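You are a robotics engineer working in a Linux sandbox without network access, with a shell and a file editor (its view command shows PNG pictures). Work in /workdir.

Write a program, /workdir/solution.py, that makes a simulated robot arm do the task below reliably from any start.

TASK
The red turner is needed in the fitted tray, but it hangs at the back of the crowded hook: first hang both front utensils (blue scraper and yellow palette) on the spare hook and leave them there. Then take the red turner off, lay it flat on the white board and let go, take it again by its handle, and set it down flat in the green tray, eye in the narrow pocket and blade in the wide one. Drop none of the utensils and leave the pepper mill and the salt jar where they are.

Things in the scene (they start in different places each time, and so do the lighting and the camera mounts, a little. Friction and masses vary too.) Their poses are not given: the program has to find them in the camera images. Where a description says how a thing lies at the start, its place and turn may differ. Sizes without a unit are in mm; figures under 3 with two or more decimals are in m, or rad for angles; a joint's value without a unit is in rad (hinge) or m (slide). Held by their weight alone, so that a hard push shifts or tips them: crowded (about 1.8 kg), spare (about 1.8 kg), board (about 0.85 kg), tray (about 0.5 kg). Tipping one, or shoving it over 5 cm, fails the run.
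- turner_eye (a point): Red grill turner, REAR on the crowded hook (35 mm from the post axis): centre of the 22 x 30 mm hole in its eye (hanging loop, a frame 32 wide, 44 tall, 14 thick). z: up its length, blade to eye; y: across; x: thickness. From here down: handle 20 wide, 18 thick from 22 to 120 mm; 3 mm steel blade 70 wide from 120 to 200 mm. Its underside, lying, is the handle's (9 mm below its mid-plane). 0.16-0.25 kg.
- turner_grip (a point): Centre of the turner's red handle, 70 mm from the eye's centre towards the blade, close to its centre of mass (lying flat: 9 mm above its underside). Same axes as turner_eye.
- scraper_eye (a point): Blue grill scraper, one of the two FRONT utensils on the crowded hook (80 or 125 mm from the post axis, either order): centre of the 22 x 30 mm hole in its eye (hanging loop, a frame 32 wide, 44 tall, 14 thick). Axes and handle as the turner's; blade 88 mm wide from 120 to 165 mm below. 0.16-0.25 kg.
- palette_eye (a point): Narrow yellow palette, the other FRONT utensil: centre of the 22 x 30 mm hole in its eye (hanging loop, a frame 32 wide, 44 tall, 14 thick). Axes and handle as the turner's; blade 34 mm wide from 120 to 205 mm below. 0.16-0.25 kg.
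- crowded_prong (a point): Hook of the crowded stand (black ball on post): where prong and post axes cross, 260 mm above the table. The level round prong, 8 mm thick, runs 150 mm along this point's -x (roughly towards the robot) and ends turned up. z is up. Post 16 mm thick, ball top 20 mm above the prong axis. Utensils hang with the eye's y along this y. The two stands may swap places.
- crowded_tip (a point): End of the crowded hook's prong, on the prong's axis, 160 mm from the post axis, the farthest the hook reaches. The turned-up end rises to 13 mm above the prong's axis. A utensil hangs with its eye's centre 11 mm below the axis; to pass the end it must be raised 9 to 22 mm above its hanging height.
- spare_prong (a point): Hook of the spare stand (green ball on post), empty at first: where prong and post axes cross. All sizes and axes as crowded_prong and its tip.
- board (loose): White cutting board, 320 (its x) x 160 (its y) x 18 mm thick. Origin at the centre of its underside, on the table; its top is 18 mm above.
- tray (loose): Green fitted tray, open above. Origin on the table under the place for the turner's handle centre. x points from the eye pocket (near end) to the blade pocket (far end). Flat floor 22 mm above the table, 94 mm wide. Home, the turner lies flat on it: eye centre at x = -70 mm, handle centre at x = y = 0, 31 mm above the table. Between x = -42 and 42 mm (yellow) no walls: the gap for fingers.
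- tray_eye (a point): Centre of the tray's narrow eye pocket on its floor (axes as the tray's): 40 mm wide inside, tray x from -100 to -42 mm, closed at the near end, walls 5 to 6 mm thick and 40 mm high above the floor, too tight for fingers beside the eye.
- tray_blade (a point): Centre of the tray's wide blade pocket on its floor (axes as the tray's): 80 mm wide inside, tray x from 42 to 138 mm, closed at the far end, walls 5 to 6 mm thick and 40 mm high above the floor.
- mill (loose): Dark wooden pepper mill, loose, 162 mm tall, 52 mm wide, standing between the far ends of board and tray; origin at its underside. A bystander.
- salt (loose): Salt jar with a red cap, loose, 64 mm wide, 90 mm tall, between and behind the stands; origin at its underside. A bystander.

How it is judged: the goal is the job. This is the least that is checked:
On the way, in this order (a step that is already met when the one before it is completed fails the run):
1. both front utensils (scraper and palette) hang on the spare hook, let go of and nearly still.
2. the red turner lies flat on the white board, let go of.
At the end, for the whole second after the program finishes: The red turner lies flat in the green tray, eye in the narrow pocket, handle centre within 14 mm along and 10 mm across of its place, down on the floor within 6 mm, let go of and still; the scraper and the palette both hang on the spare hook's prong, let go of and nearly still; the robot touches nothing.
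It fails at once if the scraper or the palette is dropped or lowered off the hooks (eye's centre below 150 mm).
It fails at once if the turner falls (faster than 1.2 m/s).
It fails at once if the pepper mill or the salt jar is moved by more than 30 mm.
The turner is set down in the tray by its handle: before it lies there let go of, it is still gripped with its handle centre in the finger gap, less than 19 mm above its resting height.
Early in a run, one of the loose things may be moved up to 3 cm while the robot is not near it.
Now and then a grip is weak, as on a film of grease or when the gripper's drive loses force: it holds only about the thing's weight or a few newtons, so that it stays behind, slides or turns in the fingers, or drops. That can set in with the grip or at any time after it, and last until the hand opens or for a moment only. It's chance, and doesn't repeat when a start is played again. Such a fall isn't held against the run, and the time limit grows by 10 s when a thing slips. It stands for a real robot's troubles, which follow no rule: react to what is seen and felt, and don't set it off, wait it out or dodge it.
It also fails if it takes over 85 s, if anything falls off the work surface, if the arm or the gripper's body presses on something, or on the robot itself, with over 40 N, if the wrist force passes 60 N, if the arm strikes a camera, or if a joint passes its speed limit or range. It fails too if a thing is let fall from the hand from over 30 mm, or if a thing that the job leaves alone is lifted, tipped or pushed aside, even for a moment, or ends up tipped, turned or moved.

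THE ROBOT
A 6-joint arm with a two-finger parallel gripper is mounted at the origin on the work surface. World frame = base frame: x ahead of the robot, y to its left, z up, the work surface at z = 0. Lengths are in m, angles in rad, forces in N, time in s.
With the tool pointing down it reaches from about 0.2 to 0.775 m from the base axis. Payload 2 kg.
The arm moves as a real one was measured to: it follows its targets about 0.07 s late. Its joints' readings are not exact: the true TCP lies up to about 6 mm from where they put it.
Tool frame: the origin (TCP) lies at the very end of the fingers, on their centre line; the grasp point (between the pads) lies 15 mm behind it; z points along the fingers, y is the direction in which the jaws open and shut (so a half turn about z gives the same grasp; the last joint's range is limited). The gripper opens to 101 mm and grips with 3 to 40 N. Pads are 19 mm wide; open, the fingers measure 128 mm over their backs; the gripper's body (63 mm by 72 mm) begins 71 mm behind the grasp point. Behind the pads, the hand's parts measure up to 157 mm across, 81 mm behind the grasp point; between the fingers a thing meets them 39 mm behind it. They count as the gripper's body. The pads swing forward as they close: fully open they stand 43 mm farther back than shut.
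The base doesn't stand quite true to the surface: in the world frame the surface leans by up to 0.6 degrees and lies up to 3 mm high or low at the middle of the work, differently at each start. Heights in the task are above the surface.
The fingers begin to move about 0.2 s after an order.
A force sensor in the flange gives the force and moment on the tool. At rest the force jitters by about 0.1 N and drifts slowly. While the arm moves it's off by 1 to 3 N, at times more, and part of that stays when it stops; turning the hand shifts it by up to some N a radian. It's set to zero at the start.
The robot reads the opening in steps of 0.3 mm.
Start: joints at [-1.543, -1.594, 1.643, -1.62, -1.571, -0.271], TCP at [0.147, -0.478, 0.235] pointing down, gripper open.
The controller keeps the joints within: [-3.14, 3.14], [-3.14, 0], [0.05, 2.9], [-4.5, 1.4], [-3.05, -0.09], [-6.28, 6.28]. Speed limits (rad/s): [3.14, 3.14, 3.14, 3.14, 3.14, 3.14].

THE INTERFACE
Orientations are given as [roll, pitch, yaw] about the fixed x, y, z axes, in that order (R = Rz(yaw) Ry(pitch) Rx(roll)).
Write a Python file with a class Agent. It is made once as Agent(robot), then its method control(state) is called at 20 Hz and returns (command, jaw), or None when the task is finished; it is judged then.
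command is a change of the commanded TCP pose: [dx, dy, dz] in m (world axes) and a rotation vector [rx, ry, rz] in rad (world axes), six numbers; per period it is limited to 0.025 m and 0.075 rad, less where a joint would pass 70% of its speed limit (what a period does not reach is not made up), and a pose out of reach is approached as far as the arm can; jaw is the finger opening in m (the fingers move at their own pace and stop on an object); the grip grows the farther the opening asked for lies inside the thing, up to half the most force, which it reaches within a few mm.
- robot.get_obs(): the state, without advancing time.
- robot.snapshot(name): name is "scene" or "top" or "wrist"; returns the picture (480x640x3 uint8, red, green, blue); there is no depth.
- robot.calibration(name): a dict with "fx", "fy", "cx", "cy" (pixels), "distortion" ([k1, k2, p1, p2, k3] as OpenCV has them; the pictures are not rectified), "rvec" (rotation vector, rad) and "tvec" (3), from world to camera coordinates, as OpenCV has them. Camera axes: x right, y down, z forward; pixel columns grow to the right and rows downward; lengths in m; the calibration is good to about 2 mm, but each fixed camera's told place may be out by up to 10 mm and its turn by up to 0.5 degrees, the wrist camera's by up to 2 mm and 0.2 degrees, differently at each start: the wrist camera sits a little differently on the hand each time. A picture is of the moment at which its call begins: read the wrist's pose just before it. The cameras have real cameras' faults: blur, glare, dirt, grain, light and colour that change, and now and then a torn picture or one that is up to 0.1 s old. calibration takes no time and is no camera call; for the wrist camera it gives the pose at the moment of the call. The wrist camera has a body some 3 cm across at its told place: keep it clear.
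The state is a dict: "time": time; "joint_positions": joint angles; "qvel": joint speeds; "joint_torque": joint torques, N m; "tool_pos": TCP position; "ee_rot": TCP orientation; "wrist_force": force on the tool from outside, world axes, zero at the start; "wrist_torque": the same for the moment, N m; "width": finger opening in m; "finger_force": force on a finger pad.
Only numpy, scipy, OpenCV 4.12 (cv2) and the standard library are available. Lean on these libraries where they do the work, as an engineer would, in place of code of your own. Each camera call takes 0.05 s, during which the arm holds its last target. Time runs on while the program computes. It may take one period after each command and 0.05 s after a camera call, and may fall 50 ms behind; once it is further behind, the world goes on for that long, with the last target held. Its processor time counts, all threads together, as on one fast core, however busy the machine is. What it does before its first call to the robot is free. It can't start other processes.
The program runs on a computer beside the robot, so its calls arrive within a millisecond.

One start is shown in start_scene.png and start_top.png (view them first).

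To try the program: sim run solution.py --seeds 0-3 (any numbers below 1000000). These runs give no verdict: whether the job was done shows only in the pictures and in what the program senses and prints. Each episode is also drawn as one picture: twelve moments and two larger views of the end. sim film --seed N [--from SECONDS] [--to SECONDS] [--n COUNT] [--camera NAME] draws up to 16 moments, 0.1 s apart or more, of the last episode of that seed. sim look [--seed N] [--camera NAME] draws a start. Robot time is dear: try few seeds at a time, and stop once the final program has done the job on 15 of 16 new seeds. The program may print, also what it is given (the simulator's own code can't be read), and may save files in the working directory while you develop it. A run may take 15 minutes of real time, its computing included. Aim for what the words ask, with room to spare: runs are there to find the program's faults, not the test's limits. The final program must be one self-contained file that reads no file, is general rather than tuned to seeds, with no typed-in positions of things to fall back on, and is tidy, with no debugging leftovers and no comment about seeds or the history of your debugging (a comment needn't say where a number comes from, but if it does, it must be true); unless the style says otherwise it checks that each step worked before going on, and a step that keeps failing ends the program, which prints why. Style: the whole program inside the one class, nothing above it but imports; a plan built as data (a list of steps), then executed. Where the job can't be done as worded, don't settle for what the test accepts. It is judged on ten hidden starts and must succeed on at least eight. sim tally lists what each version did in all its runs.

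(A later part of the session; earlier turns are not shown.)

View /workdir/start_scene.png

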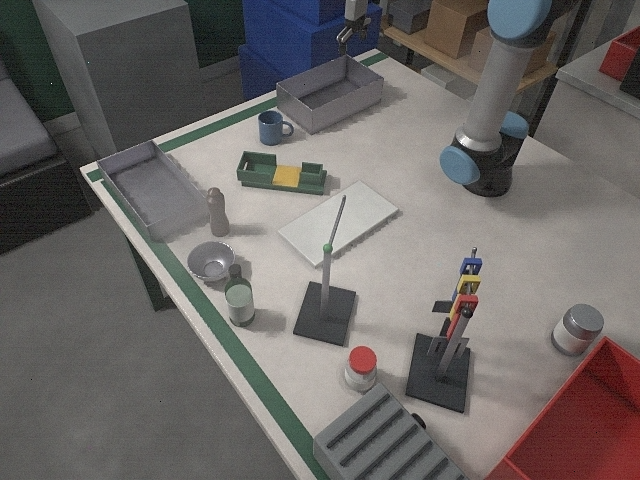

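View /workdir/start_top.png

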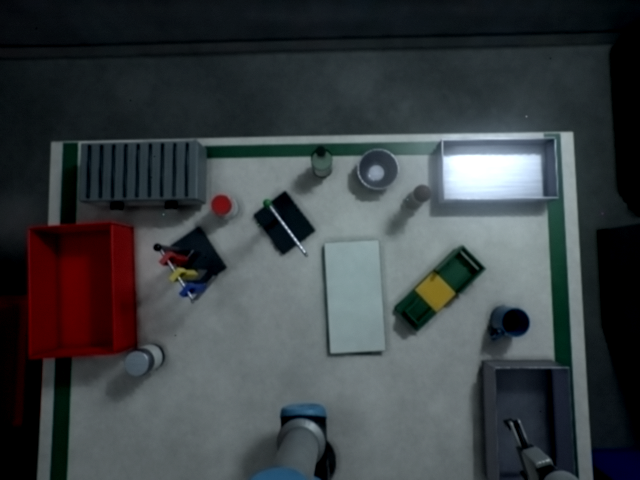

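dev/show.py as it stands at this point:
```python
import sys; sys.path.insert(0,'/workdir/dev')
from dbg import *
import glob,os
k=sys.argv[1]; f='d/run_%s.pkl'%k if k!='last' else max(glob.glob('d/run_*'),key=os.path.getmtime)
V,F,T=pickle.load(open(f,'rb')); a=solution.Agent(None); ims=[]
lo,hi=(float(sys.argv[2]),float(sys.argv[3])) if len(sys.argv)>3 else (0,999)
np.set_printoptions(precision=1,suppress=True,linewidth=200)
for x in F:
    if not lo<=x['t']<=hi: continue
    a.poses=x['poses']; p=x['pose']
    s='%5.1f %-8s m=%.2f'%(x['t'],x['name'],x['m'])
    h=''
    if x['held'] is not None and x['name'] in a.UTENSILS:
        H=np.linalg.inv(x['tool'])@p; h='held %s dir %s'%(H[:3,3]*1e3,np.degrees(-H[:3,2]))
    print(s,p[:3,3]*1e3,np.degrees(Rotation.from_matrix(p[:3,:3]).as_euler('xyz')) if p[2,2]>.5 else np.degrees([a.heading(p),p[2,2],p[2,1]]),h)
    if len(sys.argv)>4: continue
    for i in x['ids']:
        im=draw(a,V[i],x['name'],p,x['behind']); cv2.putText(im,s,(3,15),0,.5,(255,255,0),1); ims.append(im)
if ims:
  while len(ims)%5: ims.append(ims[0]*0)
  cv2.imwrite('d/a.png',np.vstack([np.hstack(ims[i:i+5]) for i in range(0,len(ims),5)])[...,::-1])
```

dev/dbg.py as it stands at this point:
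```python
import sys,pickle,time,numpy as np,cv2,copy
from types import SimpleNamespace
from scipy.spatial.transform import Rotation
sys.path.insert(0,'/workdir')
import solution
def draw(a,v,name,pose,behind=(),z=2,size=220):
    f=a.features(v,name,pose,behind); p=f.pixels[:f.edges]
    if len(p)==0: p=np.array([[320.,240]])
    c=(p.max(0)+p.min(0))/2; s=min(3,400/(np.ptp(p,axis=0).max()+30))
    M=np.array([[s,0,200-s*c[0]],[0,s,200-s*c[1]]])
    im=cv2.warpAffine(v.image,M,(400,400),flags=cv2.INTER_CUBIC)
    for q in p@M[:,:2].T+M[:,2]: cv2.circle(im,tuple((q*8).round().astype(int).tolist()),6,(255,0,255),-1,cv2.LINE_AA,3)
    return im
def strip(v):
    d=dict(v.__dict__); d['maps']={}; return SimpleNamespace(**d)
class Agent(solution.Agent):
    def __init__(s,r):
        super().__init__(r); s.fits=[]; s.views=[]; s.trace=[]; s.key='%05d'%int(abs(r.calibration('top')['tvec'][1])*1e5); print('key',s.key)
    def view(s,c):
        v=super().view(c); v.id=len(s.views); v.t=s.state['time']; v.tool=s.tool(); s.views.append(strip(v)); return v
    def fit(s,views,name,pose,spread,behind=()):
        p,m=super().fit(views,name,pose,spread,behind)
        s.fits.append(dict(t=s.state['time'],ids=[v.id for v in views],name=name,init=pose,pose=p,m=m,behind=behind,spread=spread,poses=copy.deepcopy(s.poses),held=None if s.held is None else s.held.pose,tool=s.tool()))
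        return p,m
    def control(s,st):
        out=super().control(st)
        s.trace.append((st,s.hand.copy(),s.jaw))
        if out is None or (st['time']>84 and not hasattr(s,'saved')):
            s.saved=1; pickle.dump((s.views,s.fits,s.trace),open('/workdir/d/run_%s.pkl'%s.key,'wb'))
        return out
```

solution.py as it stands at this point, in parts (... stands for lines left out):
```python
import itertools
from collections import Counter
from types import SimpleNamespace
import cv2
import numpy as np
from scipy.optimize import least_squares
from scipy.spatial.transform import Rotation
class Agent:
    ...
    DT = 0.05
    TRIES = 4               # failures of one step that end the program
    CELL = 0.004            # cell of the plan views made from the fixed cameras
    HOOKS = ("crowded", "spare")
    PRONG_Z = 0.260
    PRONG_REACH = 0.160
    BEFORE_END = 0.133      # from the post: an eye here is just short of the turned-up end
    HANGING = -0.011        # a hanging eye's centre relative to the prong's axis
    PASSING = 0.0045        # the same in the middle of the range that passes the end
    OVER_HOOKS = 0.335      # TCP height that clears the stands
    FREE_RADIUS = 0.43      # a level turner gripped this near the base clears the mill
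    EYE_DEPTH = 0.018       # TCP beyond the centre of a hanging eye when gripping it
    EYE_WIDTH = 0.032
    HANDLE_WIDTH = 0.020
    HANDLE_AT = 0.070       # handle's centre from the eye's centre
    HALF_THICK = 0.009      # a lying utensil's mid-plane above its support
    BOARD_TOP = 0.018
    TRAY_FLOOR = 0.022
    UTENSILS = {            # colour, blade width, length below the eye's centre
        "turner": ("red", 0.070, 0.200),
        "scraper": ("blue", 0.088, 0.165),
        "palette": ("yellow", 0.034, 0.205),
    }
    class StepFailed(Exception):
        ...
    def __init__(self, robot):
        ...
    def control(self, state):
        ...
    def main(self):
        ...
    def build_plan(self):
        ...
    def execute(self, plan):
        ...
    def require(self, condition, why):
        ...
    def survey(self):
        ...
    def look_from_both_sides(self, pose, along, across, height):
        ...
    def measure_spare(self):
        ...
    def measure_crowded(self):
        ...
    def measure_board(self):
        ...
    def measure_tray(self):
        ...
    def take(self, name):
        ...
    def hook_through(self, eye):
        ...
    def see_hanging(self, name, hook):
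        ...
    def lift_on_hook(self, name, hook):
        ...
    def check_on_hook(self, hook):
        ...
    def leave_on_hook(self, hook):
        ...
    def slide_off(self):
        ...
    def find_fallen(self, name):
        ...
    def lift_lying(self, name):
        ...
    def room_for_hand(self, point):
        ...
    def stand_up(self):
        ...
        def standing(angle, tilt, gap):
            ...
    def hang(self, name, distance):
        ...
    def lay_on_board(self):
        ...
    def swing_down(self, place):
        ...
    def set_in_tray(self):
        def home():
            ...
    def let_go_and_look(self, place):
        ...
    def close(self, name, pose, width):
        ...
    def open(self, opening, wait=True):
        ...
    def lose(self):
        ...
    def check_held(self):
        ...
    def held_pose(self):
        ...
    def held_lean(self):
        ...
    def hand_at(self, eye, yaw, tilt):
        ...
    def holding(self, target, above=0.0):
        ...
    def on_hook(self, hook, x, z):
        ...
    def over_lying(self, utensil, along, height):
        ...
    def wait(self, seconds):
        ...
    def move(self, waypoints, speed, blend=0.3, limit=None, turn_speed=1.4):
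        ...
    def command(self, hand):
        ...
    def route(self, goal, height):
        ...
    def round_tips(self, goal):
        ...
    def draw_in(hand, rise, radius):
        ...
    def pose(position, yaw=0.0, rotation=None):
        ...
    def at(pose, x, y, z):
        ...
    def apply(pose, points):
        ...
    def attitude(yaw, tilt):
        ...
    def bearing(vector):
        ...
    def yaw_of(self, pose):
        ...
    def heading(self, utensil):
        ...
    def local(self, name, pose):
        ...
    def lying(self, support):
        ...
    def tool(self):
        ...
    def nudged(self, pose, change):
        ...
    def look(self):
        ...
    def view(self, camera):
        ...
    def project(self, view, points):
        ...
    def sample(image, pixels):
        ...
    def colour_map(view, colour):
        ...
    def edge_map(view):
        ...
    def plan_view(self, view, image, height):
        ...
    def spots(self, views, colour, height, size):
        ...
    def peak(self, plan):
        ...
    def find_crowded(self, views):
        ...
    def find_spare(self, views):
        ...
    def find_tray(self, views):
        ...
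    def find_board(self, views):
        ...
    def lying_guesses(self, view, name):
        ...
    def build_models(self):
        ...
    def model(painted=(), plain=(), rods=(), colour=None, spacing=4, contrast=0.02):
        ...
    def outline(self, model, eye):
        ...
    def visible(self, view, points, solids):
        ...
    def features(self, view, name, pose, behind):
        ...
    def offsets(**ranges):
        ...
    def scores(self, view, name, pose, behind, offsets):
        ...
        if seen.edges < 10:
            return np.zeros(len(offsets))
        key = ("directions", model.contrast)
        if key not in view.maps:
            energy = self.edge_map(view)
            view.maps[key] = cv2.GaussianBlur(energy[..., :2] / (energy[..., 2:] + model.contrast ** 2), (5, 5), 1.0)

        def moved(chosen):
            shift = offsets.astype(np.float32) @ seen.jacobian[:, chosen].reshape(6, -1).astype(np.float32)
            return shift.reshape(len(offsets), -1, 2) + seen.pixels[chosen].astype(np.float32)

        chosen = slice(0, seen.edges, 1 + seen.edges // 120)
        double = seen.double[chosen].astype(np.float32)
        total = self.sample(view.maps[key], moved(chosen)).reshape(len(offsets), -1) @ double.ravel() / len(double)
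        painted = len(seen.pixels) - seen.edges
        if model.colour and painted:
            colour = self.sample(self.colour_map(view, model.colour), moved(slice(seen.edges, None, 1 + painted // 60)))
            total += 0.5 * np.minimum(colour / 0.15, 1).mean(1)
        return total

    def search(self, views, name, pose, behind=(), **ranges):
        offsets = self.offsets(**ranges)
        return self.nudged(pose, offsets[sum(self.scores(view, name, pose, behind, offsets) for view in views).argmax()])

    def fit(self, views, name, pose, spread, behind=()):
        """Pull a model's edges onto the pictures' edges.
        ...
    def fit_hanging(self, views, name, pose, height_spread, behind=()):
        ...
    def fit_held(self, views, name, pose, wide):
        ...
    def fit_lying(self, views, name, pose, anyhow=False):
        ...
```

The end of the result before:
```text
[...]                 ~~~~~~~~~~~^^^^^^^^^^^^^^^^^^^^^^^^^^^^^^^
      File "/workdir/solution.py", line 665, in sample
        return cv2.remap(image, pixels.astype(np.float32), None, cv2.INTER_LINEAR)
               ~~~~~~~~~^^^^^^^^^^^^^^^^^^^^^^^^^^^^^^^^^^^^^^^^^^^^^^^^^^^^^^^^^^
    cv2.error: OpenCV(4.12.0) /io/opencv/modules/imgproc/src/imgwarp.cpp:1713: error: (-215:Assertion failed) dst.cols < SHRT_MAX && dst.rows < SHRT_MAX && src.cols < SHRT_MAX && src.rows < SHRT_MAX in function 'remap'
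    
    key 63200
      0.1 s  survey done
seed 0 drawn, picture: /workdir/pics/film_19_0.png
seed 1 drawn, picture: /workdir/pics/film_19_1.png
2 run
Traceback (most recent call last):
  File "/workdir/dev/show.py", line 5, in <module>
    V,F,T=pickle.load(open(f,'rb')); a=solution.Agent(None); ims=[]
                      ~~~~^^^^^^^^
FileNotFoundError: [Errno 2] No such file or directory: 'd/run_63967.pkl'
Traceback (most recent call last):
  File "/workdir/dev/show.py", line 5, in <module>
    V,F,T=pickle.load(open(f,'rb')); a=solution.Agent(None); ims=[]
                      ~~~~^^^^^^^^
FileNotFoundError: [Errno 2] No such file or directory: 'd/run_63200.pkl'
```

```bash
cd /workdir; python3 - <<'E'
t=open('solution.py').read()
a=t.index('        def moved(chosen):'); b=t.index('    def search(')
t=t[:a]+'''        def moved(batch, chosen):
            shift = batch @ seen.jacobian[:, chosen].reshape(6, -1).astype(np.float32)
            return shift.reshape(len(batch), -1, 2) + seen.pixels[chosen].astype(np.float32)

        painted = len(seen.pixels) - seen.edges
        edges, skin = slice(0, seen.edges, 1 + seen.edges // 150), slice(seen.edges, None, 1 + painted // 60)
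        double = seen.double[edges].astype(np.float32)
        totals = []
        for batch in np.array_split(offsets.astype(np.float32), 1 + len(offsets) // 2000):
            directions = self.sample(view.maps[key], moved(batch, edges))
            totals.append(directions.reshape(len(batch), -1) @ double.ravel() / len(double))
            if model.colour and painted:
                colour = self.sample(self.colour_map(view, model.colour), moved(batch, skin))
                totals[-1] += 0.5 * np.minimum(colour / 0.15, 1).mean(1)
        return np.concatenate(totals)

'''+t[b:]
open('solution.py','w').write(t)
t=open('dev/dbg.py').read()
t=t.replace("        out=super().control(st)\n","        try: out=super().control(st)\n        except Exception:\n            import traceback; print(traceback.format_exc()[-900:]); out=None\n")
open('dev/dbg.py','w').write(t)
E
sim run dev/dbg.py --seeds 0-1; for k in 63967 63200; do python3 dev/show.py $k 0 99 n; done
```

```text
seed 0: ran (18.97 s, 0.57 s of it while the program computed)
  peaks (forces smoothed over 0.04 s; joint_speed as a share of its limit): {'wrist_N': 4.88, 'joint_speed': 0.52}
  printed:
    key 63967
      0.1 s  survey done
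      4.1 s  measure_spare done
      6.2 s  measure_crowded done
     11.0 s  take palette done
     13.5 s  hang palette 0.06 failed: the palette met the spare hook's end
     14.8 s  hang palette 0.06 failed: the palette met the spare hook's end
     16.2 s  hang palette 0.06 failed: the palette met the spare hook's end
     17.7 s  hang palette 0.06 failed: the palette met the spare hook's end
    giving up after 4 tries: the palette met the spare hook's end
seed 1: ran (24.57 s, 1.52 s of it while the program computed)
  peaks (forces smoothed over 0.04 s; joint_speed as a share of its limit): {'wrist_N': 6.25, 'joint_speed': 0.59}
  printed:
    key 63200
      0.1 s  survey done
      3.7 s  measure_spare done
      5.7 s  measure_crowded done
     10.5 s  take scraper done
     16.4 s  hang scraper 0.06 failed: the scraper is not seen on the spare hook
     18.7 s  take scraper failed: the scraper lies too near a stand to be reached
     20.4 s  take scraper failed: the scraper lies too near a stand to be reached
     21.6 s  take scraper failed: the scraper lies too near a stand to be reached
     22.8 s  take scraper failed: the scraper lies too near a stand to be reached
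    giving up after 4 tries: the scraper lies too near a stand to be reached
seed 0 drawn, picture: /workdir/pics/film_21_0.png
seed 1 drawn, picture: /workdir/pics/film_21_1.png
2 run
  4.1 spare    m=0.68 [568.9 325.  251.1] [-0.  -0.  35.6] 
  6.2 palette  m=0.46 [545.   33.6 232.7] [ 0.  -0.6 43.4] 
  6.2 scraper  m=0.52 [584.1  48.8 246.1] [ 0.1  0.2 39.8] 
  6.2 turner   m=0.58 [628.9  70.1 248.2] [ 0.3  0.  40.7] 
  6.2 crowded  m=0.60 [660.6  84.8 258.9] [ 0.  0. 26.] 
  7.4 palette  m=0.75 [545.8  31.6 247.5] [ 0.3  0.1 42.1] 
  9.7 palette  m=0.77 [546.4  30.4 262.7] [-0.1  0.2 26.6] held [  0.    1.1 -17.3] dir [ 0.1 -0.1 57.3]
 12.5 palette  m=0.84 [424.3 221.5 255.4] [-0.   0.1 34.7] held [ -0.3   1.1 -17.3] dir [ 0.2 -0.  57.3]
 13.7 palette  m=0.83 [424.  221.3 255.5] [-0.  -0.  35.4] held [ -0.2   1.1 -17.3] dir [ 0.2 -0.  57.3]
 15.0 palette  m=0.82 [424.1 221.4 255.5] [-0.   0.  35.5] held [ -0.2   1.1 -17.4] dir [ 0.2 -0.  57.3]
 16.4 palette  m=0.83 [424.1 221.4 255.3] [ 0.   0.  35.5] held [ -0.2   1.1 -17.3] dir [ 0.2 -0.  57.3]
  3.7 spare    m=0.81 [671.4  87.7 256.8] [ 0.   0.4 29.7] 
  5.7 scraper  m=0.46 [491.5 292.7 247.3] [-0.   0.4 54.6] 
  5.7 palette  m=0.54 [528.1 321.6 247.1] [ 0.4  0.9 53.9] 
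  5.7 turner   m=0.57 [560.1 346.  243.5] [ 0.5  0.5 52.3] 
  5.7 crowded  m=0.67 [590.4 368.6 257.3] [-0.   0.3 37.6] 
  6.9 scraper  m=0.79 [489.3 293.2 246.4] [ 0.2  0.6 53. ] 
  9.2 scraper  m=0.69 [492.2 291.9 259.4] [ 0.3  1.1 37.7] held [ -1.4  -0.8 -15. ] dir [ 0.8  0.3 57.3]
 12.1 scraper  m=0.79 [516.5  -0.8 262.5] [ 0.4  0.5 29.7] held [ -1.3  -0.8 -15.2] dir [ 0.8  0.4 57.3]
 13.7 scraper  m=0.81 [555.7  21.5 261.8] [ 0.4  0.5 29.7] held [ -1.4  -0.9 -15. ] dir [ 0.8  0.4 57.3]
 16.4 scraper  m=0.00 [640.4  61.  245.5] [-0.2 -2.2 39.8] 
 17.1 scraper  m=0.00 [640.8  61.7 245.6] [ 0.2 -1.8 40. ] 
 18.7 scraper  m=0.56 [512.6 185.5 -25.8] [119.4  -8.9  -3.4] 
 18.7 scraper  m=0.76 [468.1 256.   28.2] [-61.5  -3.9   4.4] 
 20.4 scraper  m=0.29 [527.4 180.1 -16.2] [125.9 -17.6  -2.9] 
 20.4 scraper  m=0.72 [471.3 268.9  -5.5] [-62.9 -10.3   7.3] 
 20.4 scraper  m=0.25 [816.3 116.6  -8.1] [-139.8   -1.6   -2.1] 
 20.4 scraper  m=0.26 [726.2  58.1   6.8] [ 40.8 -16.    0.1] 
 21.6 scraper  m=0.33 [519.2 184.5  19.8] [127.7 -18.3  -6.3] 
 21.6 scraper  m=0.73 [470.5 268.2   1.2] [-61.8  -4.3   8. ] 
 21.6 scraper  m=0.27 [795.2 127.3  26.8] [-140.3   -0.7   -1.8] 
 21.6 scraper  m=0.28 [731.7  61.6   9. ] [40.3 -3.  13. ] 
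 22.8 scraper  m=0.30 [524.6 181.4  -3.6] [126.4 -10.1  -5.4] 
 22.8 scraper  m=0.74 [471.  268.4  -2.7] [-62.1  -7.5   7.2] 
 22.8 scraper  m=0.25 [801.1 126.1  19.9] [-138.5    2.    -4.2] 
 22.8 scraper  m=0.22 [733.3  53.   -1.3] [ 38.  -19.1  -0.5]
```

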